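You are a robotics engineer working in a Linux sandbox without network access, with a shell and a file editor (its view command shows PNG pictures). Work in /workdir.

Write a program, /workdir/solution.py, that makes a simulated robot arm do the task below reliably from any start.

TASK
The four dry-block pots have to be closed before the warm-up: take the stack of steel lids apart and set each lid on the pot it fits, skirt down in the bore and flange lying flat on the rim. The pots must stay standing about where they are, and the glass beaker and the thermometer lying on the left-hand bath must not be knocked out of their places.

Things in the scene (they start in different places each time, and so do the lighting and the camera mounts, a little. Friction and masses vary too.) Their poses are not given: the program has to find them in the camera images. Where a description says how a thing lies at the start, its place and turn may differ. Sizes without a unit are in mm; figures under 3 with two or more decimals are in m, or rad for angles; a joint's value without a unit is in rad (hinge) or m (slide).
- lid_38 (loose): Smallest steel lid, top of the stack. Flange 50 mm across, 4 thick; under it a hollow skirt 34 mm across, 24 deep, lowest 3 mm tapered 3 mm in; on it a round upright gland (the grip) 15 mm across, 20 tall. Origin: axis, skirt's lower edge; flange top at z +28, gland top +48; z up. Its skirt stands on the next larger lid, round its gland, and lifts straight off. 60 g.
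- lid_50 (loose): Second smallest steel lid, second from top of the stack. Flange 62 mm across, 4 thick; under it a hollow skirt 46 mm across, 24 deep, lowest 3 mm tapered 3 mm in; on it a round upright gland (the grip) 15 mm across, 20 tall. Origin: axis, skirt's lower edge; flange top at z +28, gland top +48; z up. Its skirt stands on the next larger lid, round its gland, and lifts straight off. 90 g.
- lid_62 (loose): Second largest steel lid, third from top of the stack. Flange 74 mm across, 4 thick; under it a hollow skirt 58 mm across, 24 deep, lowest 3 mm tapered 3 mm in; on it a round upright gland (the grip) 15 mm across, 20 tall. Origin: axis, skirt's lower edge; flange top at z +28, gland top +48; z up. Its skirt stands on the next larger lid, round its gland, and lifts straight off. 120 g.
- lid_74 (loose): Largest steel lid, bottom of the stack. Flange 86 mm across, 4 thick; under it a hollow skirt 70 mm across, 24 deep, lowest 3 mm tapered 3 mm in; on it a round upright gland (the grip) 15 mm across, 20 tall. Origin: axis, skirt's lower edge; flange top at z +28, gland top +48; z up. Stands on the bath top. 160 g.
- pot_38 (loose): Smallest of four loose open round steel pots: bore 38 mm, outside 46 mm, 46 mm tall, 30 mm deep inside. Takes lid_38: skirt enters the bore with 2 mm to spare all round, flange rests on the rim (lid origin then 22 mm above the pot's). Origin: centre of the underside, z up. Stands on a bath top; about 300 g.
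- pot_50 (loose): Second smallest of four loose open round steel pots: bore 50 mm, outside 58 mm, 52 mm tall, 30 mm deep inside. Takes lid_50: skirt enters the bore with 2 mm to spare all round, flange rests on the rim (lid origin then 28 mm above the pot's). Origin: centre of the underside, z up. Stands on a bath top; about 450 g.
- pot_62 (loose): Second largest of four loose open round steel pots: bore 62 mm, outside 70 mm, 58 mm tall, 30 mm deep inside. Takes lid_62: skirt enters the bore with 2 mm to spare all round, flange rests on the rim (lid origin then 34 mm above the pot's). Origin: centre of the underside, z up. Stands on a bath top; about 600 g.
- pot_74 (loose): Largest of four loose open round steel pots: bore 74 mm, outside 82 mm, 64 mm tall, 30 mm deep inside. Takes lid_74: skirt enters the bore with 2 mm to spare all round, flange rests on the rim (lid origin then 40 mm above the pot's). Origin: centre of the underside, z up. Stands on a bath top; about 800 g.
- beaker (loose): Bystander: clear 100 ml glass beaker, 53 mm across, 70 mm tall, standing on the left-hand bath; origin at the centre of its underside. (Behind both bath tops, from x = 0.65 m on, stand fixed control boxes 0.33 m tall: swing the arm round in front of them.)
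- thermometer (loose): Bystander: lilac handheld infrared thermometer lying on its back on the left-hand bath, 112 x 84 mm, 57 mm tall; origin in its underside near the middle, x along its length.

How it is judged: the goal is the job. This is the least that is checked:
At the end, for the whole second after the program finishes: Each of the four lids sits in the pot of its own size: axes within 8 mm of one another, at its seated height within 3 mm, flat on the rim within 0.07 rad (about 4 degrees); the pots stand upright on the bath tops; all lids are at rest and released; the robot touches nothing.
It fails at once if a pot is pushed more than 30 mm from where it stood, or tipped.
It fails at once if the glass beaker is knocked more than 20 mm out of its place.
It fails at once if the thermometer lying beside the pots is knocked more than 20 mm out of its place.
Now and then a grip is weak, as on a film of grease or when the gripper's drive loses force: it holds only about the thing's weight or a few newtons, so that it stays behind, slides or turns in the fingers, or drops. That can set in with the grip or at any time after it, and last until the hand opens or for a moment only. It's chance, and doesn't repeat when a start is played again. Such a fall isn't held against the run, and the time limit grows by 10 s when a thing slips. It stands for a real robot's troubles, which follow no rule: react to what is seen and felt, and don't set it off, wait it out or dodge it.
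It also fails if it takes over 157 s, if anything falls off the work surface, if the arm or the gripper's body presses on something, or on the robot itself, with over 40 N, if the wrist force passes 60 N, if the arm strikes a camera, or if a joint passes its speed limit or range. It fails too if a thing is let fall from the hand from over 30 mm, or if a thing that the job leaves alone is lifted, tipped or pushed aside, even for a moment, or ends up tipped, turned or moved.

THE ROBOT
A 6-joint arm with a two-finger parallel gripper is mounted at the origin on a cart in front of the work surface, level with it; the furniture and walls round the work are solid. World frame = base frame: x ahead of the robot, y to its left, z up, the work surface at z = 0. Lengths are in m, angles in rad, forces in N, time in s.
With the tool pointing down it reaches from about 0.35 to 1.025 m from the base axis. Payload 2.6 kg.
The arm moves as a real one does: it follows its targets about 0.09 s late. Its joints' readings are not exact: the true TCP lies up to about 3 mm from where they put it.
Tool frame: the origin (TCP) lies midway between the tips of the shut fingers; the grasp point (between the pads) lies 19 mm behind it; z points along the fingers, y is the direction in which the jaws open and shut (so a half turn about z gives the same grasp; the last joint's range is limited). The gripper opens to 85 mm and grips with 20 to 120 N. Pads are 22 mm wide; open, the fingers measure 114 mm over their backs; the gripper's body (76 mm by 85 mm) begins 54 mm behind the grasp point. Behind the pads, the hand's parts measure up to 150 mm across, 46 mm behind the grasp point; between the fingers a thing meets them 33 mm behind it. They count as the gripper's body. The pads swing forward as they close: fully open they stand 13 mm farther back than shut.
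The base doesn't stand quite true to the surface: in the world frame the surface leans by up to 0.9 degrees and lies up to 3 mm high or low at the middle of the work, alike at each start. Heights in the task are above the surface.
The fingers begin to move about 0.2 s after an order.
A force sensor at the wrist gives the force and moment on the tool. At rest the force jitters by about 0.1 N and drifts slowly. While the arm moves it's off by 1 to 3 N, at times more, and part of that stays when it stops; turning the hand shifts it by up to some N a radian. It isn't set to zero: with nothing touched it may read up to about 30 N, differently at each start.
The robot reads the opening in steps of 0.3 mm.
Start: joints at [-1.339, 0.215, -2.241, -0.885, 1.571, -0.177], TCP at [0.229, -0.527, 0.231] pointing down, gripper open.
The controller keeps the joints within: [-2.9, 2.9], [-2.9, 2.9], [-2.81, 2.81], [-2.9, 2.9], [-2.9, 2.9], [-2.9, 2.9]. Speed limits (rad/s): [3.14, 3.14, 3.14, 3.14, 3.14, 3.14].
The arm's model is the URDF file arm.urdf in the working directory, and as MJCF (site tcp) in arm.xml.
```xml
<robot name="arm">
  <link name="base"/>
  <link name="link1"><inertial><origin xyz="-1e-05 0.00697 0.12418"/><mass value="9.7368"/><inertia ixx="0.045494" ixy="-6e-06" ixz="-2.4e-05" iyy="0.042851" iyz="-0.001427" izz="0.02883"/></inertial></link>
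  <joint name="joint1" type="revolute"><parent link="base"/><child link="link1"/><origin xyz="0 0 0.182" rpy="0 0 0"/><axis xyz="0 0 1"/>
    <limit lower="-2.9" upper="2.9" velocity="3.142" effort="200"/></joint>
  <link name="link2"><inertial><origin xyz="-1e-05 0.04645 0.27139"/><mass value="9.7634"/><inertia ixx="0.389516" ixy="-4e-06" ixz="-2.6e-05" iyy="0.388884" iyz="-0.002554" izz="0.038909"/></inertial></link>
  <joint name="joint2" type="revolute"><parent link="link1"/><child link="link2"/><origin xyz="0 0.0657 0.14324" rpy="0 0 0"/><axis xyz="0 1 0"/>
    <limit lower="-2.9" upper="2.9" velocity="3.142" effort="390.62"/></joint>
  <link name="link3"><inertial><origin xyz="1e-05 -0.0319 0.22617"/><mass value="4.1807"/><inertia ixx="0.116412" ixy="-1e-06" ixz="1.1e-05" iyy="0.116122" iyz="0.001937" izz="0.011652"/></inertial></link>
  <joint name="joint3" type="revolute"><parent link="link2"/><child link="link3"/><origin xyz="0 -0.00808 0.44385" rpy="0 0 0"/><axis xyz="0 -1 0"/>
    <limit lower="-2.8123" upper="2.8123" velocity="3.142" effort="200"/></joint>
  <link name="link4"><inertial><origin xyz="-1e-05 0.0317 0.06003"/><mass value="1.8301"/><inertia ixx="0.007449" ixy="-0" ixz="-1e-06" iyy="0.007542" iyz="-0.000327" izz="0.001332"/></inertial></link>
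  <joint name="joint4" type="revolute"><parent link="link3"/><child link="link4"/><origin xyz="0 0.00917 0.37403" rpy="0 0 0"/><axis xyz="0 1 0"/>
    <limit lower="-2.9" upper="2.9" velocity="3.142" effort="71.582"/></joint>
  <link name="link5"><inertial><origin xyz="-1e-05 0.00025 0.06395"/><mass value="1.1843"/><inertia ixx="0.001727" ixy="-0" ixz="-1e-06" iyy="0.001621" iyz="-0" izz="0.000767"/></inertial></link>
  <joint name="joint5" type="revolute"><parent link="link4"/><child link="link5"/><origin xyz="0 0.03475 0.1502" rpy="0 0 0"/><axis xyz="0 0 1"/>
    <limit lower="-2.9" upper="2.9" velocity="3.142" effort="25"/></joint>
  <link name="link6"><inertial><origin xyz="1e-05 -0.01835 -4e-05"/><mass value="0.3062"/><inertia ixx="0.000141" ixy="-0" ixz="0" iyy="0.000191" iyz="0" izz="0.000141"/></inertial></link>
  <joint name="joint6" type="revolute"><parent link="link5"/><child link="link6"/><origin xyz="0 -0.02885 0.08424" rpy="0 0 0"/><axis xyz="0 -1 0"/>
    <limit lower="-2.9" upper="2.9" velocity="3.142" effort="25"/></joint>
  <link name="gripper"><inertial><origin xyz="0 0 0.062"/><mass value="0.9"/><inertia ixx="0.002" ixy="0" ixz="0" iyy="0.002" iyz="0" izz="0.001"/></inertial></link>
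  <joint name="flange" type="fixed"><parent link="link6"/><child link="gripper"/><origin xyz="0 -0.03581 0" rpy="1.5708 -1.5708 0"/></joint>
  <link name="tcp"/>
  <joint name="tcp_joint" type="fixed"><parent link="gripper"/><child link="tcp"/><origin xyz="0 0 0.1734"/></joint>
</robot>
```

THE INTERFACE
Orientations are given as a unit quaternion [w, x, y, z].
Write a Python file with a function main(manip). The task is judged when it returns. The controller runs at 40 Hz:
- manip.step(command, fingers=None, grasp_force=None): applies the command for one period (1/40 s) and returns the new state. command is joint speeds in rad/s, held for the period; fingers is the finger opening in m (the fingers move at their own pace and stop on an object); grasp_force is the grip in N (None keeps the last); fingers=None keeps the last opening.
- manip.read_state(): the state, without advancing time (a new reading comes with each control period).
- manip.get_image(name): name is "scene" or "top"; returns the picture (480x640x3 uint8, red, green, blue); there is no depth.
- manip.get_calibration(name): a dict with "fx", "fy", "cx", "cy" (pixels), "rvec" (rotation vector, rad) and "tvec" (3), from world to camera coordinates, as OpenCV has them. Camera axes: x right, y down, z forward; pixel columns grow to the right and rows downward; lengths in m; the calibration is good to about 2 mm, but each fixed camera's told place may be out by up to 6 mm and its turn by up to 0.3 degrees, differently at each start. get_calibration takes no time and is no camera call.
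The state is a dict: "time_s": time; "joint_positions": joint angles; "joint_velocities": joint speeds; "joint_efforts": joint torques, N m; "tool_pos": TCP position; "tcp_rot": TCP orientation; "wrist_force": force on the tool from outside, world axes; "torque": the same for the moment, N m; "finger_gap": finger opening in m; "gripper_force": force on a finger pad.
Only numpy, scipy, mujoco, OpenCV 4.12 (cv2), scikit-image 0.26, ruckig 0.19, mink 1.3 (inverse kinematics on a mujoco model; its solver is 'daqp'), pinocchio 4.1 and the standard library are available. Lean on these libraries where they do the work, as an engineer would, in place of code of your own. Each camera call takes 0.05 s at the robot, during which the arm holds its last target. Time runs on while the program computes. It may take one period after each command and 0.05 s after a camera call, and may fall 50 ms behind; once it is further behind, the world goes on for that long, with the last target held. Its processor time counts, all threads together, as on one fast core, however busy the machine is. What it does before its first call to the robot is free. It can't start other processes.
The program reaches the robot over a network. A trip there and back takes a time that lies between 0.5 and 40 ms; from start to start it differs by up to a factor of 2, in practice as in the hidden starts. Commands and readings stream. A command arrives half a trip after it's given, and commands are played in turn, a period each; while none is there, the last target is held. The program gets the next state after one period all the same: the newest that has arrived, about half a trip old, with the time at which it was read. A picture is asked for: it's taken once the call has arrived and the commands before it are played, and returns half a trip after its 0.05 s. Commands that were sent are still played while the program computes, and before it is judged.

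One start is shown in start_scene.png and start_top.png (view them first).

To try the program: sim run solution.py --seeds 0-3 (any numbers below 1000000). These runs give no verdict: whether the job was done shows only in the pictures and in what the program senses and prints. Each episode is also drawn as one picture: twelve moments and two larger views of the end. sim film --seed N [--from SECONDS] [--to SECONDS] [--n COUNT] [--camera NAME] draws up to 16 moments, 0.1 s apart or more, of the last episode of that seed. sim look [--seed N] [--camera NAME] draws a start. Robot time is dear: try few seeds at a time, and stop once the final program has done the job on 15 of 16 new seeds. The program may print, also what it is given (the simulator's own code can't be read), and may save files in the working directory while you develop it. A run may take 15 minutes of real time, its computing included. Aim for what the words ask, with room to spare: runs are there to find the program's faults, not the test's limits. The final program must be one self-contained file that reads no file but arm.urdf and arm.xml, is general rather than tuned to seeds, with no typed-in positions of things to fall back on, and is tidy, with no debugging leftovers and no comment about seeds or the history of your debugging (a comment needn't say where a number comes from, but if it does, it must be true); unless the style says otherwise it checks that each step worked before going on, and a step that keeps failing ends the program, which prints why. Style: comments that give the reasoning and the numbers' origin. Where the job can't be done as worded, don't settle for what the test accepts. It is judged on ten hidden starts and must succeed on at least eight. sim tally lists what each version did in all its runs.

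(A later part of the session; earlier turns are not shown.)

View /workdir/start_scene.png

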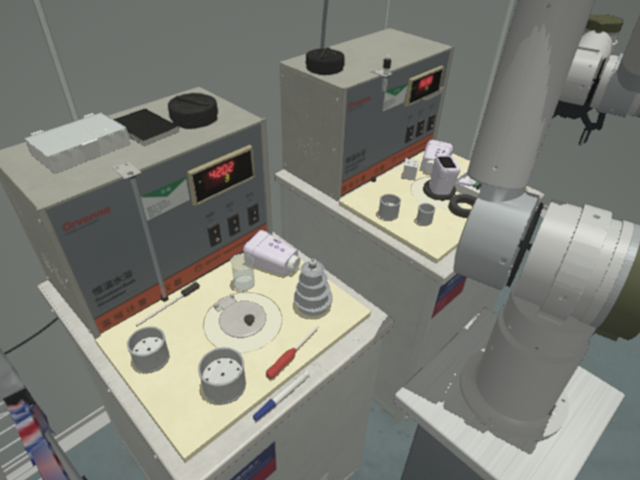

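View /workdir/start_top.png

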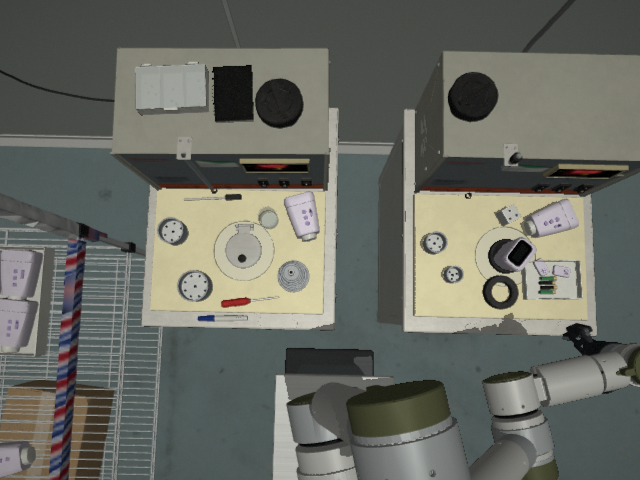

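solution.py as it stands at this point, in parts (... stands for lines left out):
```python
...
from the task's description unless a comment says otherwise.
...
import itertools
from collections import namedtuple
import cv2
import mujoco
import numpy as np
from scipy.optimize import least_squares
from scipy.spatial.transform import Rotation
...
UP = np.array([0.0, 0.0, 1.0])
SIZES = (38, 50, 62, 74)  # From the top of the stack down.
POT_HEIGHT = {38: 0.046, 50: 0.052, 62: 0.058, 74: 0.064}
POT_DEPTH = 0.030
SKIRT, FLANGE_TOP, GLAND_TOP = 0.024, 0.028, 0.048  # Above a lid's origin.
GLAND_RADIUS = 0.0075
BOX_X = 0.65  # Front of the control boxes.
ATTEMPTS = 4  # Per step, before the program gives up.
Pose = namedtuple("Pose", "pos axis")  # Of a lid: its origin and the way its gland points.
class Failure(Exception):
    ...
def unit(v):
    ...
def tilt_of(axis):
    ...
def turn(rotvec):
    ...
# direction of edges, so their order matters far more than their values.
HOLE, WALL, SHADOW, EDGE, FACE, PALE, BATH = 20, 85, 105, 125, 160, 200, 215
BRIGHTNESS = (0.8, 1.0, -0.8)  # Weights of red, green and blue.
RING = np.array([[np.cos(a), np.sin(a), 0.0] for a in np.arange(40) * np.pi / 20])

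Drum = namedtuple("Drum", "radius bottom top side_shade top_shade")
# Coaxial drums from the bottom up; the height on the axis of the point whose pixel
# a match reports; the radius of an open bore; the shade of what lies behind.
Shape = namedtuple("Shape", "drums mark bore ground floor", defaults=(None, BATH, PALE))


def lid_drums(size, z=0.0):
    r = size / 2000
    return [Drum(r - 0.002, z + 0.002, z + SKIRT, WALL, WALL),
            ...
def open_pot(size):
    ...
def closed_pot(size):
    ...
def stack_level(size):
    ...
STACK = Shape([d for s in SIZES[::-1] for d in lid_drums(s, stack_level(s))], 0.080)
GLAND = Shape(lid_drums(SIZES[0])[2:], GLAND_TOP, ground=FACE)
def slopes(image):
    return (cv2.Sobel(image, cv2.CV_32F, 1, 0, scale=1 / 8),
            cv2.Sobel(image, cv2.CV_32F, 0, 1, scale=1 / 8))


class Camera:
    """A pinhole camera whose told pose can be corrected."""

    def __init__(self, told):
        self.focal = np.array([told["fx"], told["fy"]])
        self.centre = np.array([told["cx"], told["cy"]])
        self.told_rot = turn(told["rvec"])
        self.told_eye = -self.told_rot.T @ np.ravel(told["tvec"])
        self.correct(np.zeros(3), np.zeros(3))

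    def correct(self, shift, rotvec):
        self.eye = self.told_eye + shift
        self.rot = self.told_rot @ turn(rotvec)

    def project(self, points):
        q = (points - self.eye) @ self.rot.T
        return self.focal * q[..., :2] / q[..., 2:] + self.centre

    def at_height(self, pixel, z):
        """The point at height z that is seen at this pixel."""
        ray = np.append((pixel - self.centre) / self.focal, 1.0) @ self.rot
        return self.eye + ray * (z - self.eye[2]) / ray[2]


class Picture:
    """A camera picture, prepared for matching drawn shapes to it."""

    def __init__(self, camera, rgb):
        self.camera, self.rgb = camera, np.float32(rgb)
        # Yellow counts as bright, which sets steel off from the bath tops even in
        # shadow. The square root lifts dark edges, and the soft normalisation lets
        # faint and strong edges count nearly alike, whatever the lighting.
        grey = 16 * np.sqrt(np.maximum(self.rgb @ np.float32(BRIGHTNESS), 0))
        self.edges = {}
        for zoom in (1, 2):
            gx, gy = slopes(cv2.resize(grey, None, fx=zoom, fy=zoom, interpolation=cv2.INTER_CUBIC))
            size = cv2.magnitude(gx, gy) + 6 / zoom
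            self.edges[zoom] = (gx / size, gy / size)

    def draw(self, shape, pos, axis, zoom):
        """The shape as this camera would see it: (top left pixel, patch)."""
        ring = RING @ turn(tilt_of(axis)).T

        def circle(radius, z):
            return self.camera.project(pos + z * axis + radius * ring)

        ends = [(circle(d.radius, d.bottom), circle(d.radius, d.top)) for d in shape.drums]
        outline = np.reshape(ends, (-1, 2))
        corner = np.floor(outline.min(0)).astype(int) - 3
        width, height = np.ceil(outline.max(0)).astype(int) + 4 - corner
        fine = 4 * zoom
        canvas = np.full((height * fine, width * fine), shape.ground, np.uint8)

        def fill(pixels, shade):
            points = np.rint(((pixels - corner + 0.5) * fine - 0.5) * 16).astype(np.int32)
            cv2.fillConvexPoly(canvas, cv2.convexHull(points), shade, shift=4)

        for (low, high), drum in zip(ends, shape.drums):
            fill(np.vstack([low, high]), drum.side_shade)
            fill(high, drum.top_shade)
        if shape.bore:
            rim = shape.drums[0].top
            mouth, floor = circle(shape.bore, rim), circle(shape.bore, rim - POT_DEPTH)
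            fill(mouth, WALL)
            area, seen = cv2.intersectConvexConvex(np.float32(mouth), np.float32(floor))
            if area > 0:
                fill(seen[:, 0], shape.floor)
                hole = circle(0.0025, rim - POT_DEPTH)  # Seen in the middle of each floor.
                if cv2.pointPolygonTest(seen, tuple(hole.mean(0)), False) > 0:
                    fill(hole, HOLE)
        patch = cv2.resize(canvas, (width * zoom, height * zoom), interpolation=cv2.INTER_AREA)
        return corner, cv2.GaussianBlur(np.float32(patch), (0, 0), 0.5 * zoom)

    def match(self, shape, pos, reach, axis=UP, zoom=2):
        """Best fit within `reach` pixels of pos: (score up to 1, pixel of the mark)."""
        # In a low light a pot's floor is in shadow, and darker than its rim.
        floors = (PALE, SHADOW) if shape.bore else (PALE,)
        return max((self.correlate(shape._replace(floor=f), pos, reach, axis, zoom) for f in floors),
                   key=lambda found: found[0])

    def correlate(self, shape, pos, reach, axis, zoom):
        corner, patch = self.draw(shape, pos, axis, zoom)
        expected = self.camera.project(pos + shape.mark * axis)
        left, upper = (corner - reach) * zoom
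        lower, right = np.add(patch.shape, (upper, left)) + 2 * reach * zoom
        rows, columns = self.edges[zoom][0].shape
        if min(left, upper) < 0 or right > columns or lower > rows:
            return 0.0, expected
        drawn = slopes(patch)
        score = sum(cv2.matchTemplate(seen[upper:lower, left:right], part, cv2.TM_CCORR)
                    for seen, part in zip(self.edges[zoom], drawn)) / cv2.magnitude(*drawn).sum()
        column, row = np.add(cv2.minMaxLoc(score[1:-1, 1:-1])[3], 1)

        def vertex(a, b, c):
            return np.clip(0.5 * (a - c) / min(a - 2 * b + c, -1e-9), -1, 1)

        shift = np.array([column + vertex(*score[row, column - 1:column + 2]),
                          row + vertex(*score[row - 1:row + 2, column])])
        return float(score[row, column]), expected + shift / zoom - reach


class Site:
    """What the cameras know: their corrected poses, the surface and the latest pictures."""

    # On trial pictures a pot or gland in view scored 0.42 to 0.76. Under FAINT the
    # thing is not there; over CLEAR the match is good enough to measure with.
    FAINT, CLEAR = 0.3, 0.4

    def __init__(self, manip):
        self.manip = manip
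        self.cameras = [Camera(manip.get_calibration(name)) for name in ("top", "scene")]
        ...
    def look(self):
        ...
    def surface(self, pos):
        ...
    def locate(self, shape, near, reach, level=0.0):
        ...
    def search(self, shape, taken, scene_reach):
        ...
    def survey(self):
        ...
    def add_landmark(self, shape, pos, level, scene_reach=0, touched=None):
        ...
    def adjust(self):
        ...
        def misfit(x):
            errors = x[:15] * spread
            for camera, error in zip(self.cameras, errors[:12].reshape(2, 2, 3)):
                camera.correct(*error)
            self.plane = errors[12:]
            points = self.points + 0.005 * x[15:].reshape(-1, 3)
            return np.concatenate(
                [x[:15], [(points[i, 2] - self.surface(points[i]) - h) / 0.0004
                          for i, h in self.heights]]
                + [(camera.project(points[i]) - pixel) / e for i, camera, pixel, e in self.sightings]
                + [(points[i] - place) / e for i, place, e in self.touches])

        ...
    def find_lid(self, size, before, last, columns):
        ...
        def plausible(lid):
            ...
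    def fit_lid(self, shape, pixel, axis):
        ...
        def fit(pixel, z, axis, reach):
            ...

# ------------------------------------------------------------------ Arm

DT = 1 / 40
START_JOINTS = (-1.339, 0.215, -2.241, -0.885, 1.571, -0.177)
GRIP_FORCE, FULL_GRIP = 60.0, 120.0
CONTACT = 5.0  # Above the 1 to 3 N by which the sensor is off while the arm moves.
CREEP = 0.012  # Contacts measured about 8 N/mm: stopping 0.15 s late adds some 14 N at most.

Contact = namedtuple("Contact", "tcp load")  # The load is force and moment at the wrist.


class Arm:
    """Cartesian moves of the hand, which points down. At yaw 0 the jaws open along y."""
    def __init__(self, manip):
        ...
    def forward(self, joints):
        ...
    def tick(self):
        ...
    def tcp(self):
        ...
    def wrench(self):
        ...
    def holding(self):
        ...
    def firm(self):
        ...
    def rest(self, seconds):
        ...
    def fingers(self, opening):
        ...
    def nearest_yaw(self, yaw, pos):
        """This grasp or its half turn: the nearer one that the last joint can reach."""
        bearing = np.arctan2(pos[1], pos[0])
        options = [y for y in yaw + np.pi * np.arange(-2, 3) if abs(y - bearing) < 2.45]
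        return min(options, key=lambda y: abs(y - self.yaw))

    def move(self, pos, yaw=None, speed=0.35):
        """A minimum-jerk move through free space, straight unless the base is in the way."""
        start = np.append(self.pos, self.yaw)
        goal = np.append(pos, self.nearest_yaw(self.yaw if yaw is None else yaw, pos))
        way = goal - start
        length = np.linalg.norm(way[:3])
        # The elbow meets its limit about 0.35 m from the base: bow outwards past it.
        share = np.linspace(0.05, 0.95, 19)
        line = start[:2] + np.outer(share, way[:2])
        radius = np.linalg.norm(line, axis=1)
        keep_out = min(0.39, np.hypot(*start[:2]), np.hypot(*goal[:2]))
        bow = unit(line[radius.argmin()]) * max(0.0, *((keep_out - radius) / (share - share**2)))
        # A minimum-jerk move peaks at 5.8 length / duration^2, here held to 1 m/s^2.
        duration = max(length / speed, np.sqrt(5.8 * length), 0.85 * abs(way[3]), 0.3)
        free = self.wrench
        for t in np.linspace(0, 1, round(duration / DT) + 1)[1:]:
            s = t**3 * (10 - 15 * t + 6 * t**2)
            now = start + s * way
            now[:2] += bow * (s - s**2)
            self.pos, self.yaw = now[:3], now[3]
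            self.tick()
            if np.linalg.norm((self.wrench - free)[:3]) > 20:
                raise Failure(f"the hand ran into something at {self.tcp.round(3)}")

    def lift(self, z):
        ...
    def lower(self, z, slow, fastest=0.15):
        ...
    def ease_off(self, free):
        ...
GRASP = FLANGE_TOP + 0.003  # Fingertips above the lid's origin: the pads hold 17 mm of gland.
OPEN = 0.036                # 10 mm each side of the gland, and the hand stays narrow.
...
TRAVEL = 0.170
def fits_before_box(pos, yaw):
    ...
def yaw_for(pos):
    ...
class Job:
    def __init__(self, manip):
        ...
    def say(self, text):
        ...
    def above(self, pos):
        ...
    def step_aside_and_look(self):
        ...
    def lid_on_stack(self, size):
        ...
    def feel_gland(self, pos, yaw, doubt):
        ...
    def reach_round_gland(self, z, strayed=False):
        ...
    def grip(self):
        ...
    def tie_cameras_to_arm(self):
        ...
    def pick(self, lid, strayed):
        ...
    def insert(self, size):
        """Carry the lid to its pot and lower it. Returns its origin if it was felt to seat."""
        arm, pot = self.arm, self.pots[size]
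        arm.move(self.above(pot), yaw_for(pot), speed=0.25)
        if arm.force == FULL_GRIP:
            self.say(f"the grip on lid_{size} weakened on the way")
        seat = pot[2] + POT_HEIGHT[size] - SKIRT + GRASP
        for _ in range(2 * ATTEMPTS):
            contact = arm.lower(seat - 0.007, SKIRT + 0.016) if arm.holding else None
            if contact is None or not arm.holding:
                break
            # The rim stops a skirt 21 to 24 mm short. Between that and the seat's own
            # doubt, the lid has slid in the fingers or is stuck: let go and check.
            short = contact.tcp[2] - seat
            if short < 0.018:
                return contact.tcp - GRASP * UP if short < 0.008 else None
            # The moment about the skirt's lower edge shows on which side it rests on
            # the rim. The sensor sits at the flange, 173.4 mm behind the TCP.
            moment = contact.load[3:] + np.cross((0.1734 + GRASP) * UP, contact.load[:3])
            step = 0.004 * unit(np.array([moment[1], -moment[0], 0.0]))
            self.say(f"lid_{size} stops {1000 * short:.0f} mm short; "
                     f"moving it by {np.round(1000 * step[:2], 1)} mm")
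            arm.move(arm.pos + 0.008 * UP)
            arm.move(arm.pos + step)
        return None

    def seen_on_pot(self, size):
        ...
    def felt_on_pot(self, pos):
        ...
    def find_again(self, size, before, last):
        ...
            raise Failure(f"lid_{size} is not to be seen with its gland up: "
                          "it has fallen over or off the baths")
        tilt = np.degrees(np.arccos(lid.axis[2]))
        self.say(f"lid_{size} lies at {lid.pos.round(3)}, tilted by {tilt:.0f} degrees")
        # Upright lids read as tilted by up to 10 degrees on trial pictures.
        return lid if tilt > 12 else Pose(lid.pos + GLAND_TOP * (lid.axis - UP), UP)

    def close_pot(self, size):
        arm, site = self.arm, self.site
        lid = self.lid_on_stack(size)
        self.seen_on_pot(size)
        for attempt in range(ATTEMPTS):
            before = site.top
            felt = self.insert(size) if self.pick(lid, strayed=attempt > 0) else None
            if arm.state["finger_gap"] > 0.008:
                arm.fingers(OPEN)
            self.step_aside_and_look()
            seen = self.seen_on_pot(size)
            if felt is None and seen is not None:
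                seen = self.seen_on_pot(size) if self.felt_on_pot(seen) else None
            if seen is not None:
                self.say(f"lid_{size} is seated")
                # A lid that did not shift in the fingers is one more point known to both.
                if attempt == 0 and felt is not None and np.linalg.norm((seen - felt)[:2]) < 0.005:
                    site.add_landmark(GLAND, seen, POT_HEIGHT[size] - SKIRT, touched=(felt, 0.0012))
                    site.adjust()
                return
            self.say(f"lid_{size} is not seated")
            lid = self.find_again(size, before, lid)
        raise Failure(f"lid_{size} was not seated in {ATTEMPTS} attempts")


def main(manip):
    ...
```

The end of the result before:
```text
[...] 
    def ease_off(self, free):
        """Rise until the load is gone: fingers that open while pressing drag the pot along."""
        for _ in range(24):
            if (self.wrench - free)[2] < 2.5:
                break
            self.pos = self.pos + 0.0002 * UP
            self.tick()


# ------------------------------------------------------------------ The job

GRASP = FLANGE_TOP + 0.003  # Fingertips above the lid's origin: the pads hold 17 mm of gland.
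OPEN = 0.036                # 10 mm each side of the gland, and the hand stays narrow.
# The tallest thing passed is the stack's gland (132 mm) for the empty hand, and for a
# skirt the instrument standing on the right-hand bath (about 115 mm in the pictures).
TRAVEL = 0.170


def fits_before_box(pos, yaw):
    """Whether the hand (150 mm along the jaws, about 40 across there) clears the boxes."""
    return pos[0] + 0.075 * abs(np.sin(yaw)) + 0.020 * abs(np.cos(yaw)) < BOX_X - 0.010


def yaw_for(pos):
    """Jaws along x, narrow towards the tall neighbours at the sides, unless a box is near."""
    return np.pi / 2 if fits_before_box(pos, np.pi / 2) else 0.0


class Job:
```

```bash
cd /workdir; python - <<'E'
s=open('solution.py').read()
def R(a,b):
    global s
    assert s.count(a)==1,(s.count(a),a); s=s.replace(a,b)
R("self.nearest_yaw(self.yaw if yaw is None else yaw, pos))","self.yaw if yaw is None else self.nearest_yaw(yaw, pos))")
R("        return min(options, key=lambda y: abs(y - self.yaw))","        return min(options, key=lambda y: abs(y - self.yaw) + 0.01 * abs(y))  # Ties go towards 0.")
R('''            contact = arm.lower(seat - 0.007, SKIRT + 0.016) if arm.holding else None
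''','''            # From 9 mm above the rim to 10 mm past the seat: heights were up to 5 mm out.
            contact = arm.lower(seat - 0.010, SKIRT + 0.019) if arm.holding else None
''')
R("# a match reports; the radius of an open bore; the shade of what lies behind.","# a match reports; the radius of an open bore; the shades of the ground and the bore's floor.")
R('''        # In a low light a pot's floor is in shadow, and darker than its rim.
        floors = (PALE, SHADOW) if shape.bore else (PALE,)
        return max((self.correlate(shape._replace(floor=f), pos, reach, axis, zoom) for f in floors),
                   key=lambda found: found[0])
''','''        # Lit from the side, a pot's floor is in shadow and darker than its rim.
        shapes = [shape, shape._replace(floor=SHADOW)] if shape.bore else [shape]
        return max((self.correlate(s, pos, reach, axis, zoom) for s in shapes), key=lambda m: m[0])
''')
R('''    def correlate(self, shape, pos, reach, axis, zoom):
''','''    def correlate(self, shape, pos, reach, axis, zoom):
        """Slide the drawing's edges over the picture's; a parabola refines the peak."""
''')
R("(camera.project(points[i]) - pixel) / e for i, camera, pixel, e in","(cam.project(points[i]) - pixel) / e for i, cam, pixel, e in")
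R("in view scored 0.42 to 0.76. Under FAINT the\n    # thing","in view scored about 0.4 to 0.75. Under FAINT\n    # the thing")
R("CREEP = 0.012  # Contacts measured about 8 N/mm: stopping 0.15 s late adds some 14 N at most.","CREEP = 0.012  # m/s. In trials a contact at this speed peaked at under 20 N.")
R("    def close_pot(self, size):\n",'    def close_pot(self, size):\n        """Move the stack\'s top lid to its pot; done only when it is both felt and seen there."""\n')
open('solution.py','w').write(s)
E
awk 'length>100' solution.py; time sim run solution.py --seeds 200-207
```

```text
seed 200: ran (90.97 s, 6.75 s of it while the program computed)
  peaks (forces smoothed over 0.04 s; joint_speed as a share of its limit): {'wrist_N': 15.53, 'joint_speed': 0.75}
  printed:
      21.3 s  the cameras are tied to the arm
      37.0 s  lid_38 is seated
      42.1 s  the grip is weak; gripping anew
      55.0 s  lid_50 is seated
      72.1 s  lid_62 is seated
      77.6 s  the grip is weak; gripping anew
      89.6 s  lid_74 is seated
      89.6 s  all four pots are closed
seed 201: ran (81.6 s, 5.79 s of it while the program computed)
  peaks (forces smoothed over 0.04 s; joint_speed as a share of its limit): {'wrist_N': 15.01, 'joint_speed': 0.73}
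  printed:
      18.9 s  the cameras are tied to the arm
      35.0 s  lid_38 is seated
      40.6 s  the grip on lid_50 weakened on the way
      47.8 s  lid_50 is seated
      64.4 s  lid_62 is seated
      80.2 s  lid_74 is seated
      80.2 s  all four pots are closed
seed 202: ran (86.14 s, 5.48 s of it while the program computed)
  peaks (forces smoothed over 0.04 s; joint_speed as a share of its limit): {'wrist_N': 11.64, 'joint_speed': 0.74}
  printed:
      18.7 s  the cameras are tied to the arm
      33.8 s  lid_38 is seated
      50.6 s  lid_50 is seated
      67.5 s  lid_62 is seated
      77.1 s  lid_74 stops 25 mm short; moving it by [-2.6  3. ] mm
      84.7 s  lid_74 is seated
      84.7 s  all four pots are closed
seed 203: ran (87.6 s, 4.37 s of it while the program computed)
  peaks (forces smoothed over 0.04 s; joint_speed as a share of its limit): {'wrist_N': 11.63, 'joint_speed': 0.73}
  printed:
      19.3 s  the cameras are tied to the arm
      27.8 s  the grip on lid_38 weakened on the way
      35.6 s  lid_38 is seated
      40.7 s  the grip is weak; gripping anew
      53.8 s  lid_50 is seated
      69.7 s  lid_62 is seated
      86.1 s  lid_74 is seated
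      86.1 s  all four pots are closed
seed 204: ran (89.13 s, 3.81 s of it while the program computed)
  peaks (forces smoothed over 0.04 s; joint_speed as a share of its limit): {'wrist_N': 13.26, 'joint_speed': 0.74}
  printed:
      18.4 s  the cameras are tied to the arm
      34.0 s  lid_38 is seated
      39.0 s  the grip has weakened; putting the lid back
      44.6 s  the grip on lid_50 weakened on the way
      52.7 s  lid_50 is seated
      68.5 s  lid_62 is seated
      74.0 s  the grip has weakened; putting the lid back
      87.7 s  lid_74 is seated
      87.7 s  all four pots are closed
seed 205: ran (84.93 s, 4.15 s of it while the program computed)
  peaks (forces smoothed over 0.04 s; joint_speed as a share of its limit): {'wrist_N': 11.68, 'joint_speed': 0.75}
  printed:
      18.2 s  the cameras are tied to the arm
      34.0 s  lid_38 is seated
      49.7 s  lid_50 is seated
      60.1 s  lid_62 stops 26 mm short; moving it by [-4.   0.5] mm
      67.7 s  lid_62 is seated
      83.5 s  lid_74 is seated
      83.5 s  all four pots are closed
seed 206: ran (87.45 s, 4.42 s of it while the program computed)
  peaks (forces smoothed over 0.04 s; joint_speed as a share of its limit): {'wrist_N': 13.56, 'joint_speed': 0.74}
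  printed:
      19.2 s  the cameras are tied to the arm
      36.2 s  lid_38 is seated
      52.0 s  lid_50 is seated
      68.2 s  lid_62 is seated
      86.0 s  lid_74 is seated
      86.0 s  all four pots are closed
seed 207: ran (82.97 s, 4.73 s of it while the program computed)
  peaks (forces smoothed over 0.04 s; joint_speed as a share of its limit): {'wrist_N': 14.1, 'joint_speed': 0.74}
  printed:
      17.4 s  the cameras are tied to the arm
      34.8 s  lid_38 is seated
      49.9 s  lid_50 is seated
      66.8 s  lid_62 is seated
      81.5 s  lid_74 is seated
      81.5 s  all four pots are closed
seed 200 drawn, picture: /workdir/pics/film_69_200.png
seed 201 drawn, picture: /workdir/pics/film_69_201.png
seed 202 drawn, picture: /workdir/pics/film_69_202.png
seed 203 drawn, picture: /workdir/pics/film_69_203.png
seed 204 drawn, picture: /workdir/pics/film_69_204.png
seed 205 drawn, picture: /workdir/pics/film_69_205.png
seed 206 drawn, picture: /workdir/pics/film_69_206.png
seed 207 drawn, picture: /workdir/pics/film_69_207.png
8 run

real	11m0.831s
user	0m0.049s
sys	0m0.036s
```

```bash
cd /workdir; sim run solution.py --seeds 208-215; sim tally solution.py
```

```text
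seed 208: ran (82.69 s, 4.59 s of it while the program computed)
  peaks (forces smoothed over 0.04 s; joint_speed as a share of its limit): {'wrist_N': 12.89, 'joint_speed': 0.74}
  printed:
      18.8 s  the cameras are tied to the arm
      34.2 s  lid_38 is seated
      48.9 s  lid_50 is seated
      64.8 s  lid_62 is seated
      81.2 s  lid_74 is seated
      81.2 s  all four pots are closed
seed 209: ran (83.84 s, 4.67 s of it while the program computed)
  peaks (forces smoothed over 0.04 s; joint_speed as a share of its limit): {'wrist_N': 13.47, 'joint_speed': 0.73}
  printed:
      17.7 s  the cameras are tied to the arm
      31.6 s  lid_38 is seated
      48.0 s  lid_50 is seated
      52.4 s  the grip is weak; gripping anew
      64.8 s  lid_62 is seated
      82.3 s  lid_74 is seated
      82.3 s  all four pots are closed
seed 210: ran (82.46 s, 4.4 s of it while the program computed)
  peaks (forces smoothed over 0.04 s; joint_speed as a share of its limit): {'wrist_N': 15.09, 'joint_speed': 0.74}
  printed:
      17.2 s  the cameras are tied to the arm
      30.9 s  lid_38 is seated
      47.9 s  lid_50 is seated
      65.2 s  lid_62 is seated
      81.0 s  lid_74 is seated
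      81.0 s  all four pots are closed
seed 211: ran (81.32 s, 3.97 s of it while the program computed)
  peaks (forces smoothed over 0.04 s; joint_speed as a share of its limit): {'wrist_N': 14.14, 'joint_speed': 0.73}
  printed:
      17.1 s  the cameras are tied to the arm
      31.0 s  lid_38 is seated
      47.5 s  lid_50 is seated
      64.3 s  lid_62 is seated
      79.9 s  lid_74 is seated
      79.9 s  all four pots are closed
seed 212: ran (82.08 s, 3.11 s of it while the program computed)
  peaks (forces smoothed over 0.04 s; joint_speed as a share of its limit): {'wrist_N': 14.11, 'joint_speed': 0.73}
  printed:
      17.2 s  the cameras are tied to the arm
      32.9 s  lid_38 is seated
      37.7 s  the grip is weak; gripping anew
      49.4 s  lid_50 is seated
      65.2 s  lid_62 is seated
      80.7 s  lid_74 is seated
      80.7 s  all four pots are closed
seed 213: ran (82.39 s, 3.64 s of it while the program computed)
  peaks (forces smoothed over 0.04 s; joint_speed as a share of its limit): {'wrist_N': 13.95, 'joint_speed': 0.74}
  printed:
      17.6 s  the cameras are tied to the arm
      33.3 s  lid_38 is seated
      49.1 s  lid_50 is seated
      54.0 s  the grip is weak; gripping anew
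      65.4 s  lid_62 is seated
      81.0 s  lid_74 is seated
      81.0 s  all four pots are closed
seed 214: ran (83.33 s, 6.02 s of it while the program computed)
  peaks (forces smoothed over 0.04 s; joint_speed as a share of its limit): {'wrist_N': 12.01, 'joint_speed': 0.73}
  printed:
      19.8 s  the cameras are tied to the arm
      35.1 s  lid_38 is seated
      50.0 s  lid_50 is seated
      65.6 s  lid_62 is seated
      81.8 s  lid_74 is seated
      81.8 s  all four pots are closed
seed 215: ran (82.26 s, 4.23 s of it while the program computed)
  peaks (forces smoothed over 0.04 s; joint_speed as a share of its limit): {'wrist_N': 14.75, 'joint_speed': 0.73}
  printed:
      18.2 s  the cameras are tied to the arm
      33.4 s  lid_38 is seated
      49.0 s  lid_50 is seated
      65.2 s  lid_62 is seated
      80.8 s  lid_74 is seated
      80.8 s  all four pots are closed
seed 208 drawn, picture: /workdir/pics/film_77_208.png
seed 209 drawn, picture: /workdir/pics/film_77_209.png
seed 210 drawn, picture: /workdir/pics/film_77_210.png
seed 211 drawn, picture: /workdir/pics/film_77_211.png
seed 212 drawn, picture: /workdir/pics/film_77_212.png
seed 213 drawn, picture: /workdir/pics/film_77_213.png
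seed 214 drawn, picture: /workdir/pics/film_77_214.png
seed 215 drawn, picture: /workdir/pics/film_77_215.png
8 run
version 1, cap.py: 12 runs, on seeds 0-11; peak wrist force 0 N, highest fall 0 mm, largest shift of a thing to be left alone 0 mm
version 2, ex1.py: 1 runs, on seeds 3; peak wrist force 5 N, highest fall 0 mm, largest shift of a thing to be left alone 0 mm
version 3, ex1.py: 1 runs, on seeds 3; peak wrist force 37 N, highest fall 0 mm, largest shift of a thing to be left alone 6 mm
version 4, dev.py: 3 runs, on seeds 0-2; peak wrist force 15 N, highest fall 0 mm, largest shift of a thing to be left alone 3 mm
version 5, drop.py: 3 runs, on seeds 4-6; peak wrist force 43 N, highest fall 668 mm, largest shift of a thing to be left alone 12 mm
version 6, off.py: 1 runs, on seeds 8; peak wrist force 11 N, highest fall 0 mm, largest shift of a thing to be left alone 6 mm
version 7, dev.py: 8 runs, on seeds 9-16; peak wrist force 16 N, highest fall 0 mm, largest shift of a thing to be left alone 2 mm
version 8, cap.py: 24 runs, on seeds 100-123; peak wrist force 0 N, highest fall 0 mm, largest shift of a thing to be left alone 0 mm
version 9, drop.py: 3 runs, on seeds 111,113,117; peak wrist force 15 N, highest fall 608 mm, largest shift of a thing to be left alone 4 mm
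version 10, drop.py: 3 runs, on seeds 104,107,123; peak wrist force 65 N, highest fall 611 mm, largest shift of a thing to be left alone 852 mm
version 11, stay.py: 2 runs, on seeds 105; peak wrist force 12 N, highest fall 1 mm, largest shift of a thing to be left alone 1 mm
version 12, solution.py as it stands: 16 runs, on seeds 200-215; peak wrist force 16 N, highest fall 1 mm, largest shift of a thing to be left alone 4 mm
```

```bash
cd /workdir; python - <<'E'
import cv2,numpy as np,glob
t=[]
for s in range(200,216):
    im=cv2.imread(glob.glob(f'pics/film_*_{s}.png')[0]);c=im[-450:,600:][100:440,60:480].copy()
    c=cv2.resize(c,(490,397),interpolation=cv2.INTER_CUBIC);cv2.putText(c,str(s),(5,25),0,.8,(0,255,255),2);t.append(c)
cv2.imwrite('m.png',np.vstack([np.hstack(t[i:i+4]) for i in range(0,16,4)]))
E
mkdir -p devtools; mv cap.py dev.py drop.py ex1.py id.py off.py pl.py rec.py rect.py sh.py stay.py t?.py vis.py keys.txt o1.txt m2.png m_*.png data devtools/; ls; grep -n "open(\|seed" solution.py
```

View /workdir/m.png

```text
arm.urdf
arm.xml
devtools
m.png
pics
solution.py
start_scene.png
start_top.png
```

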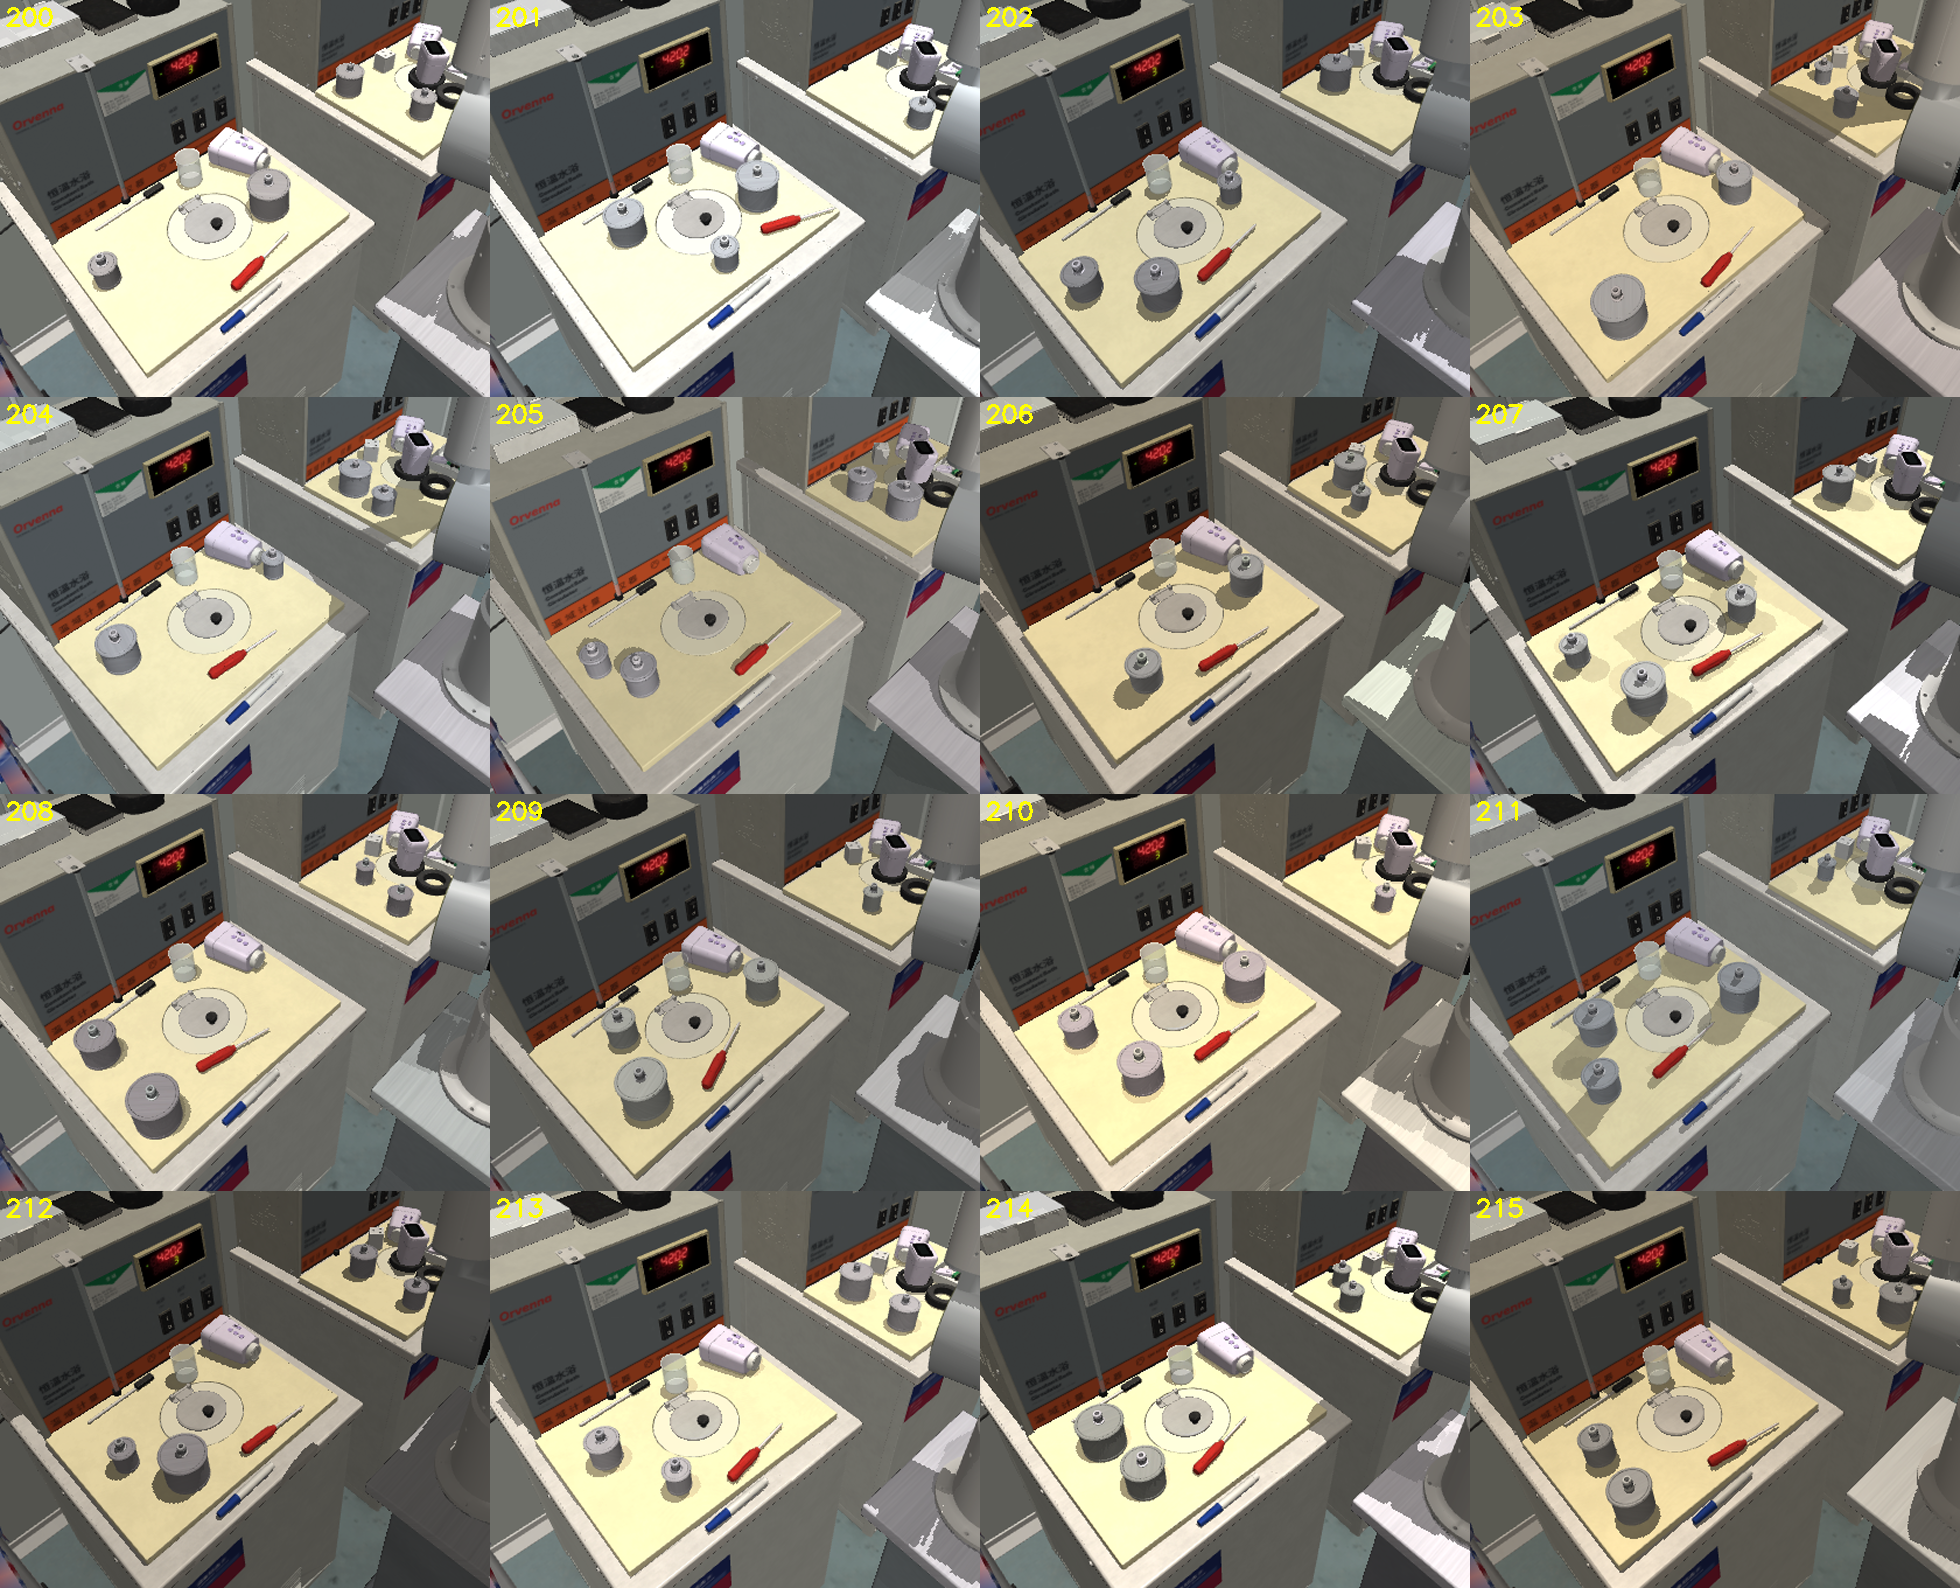

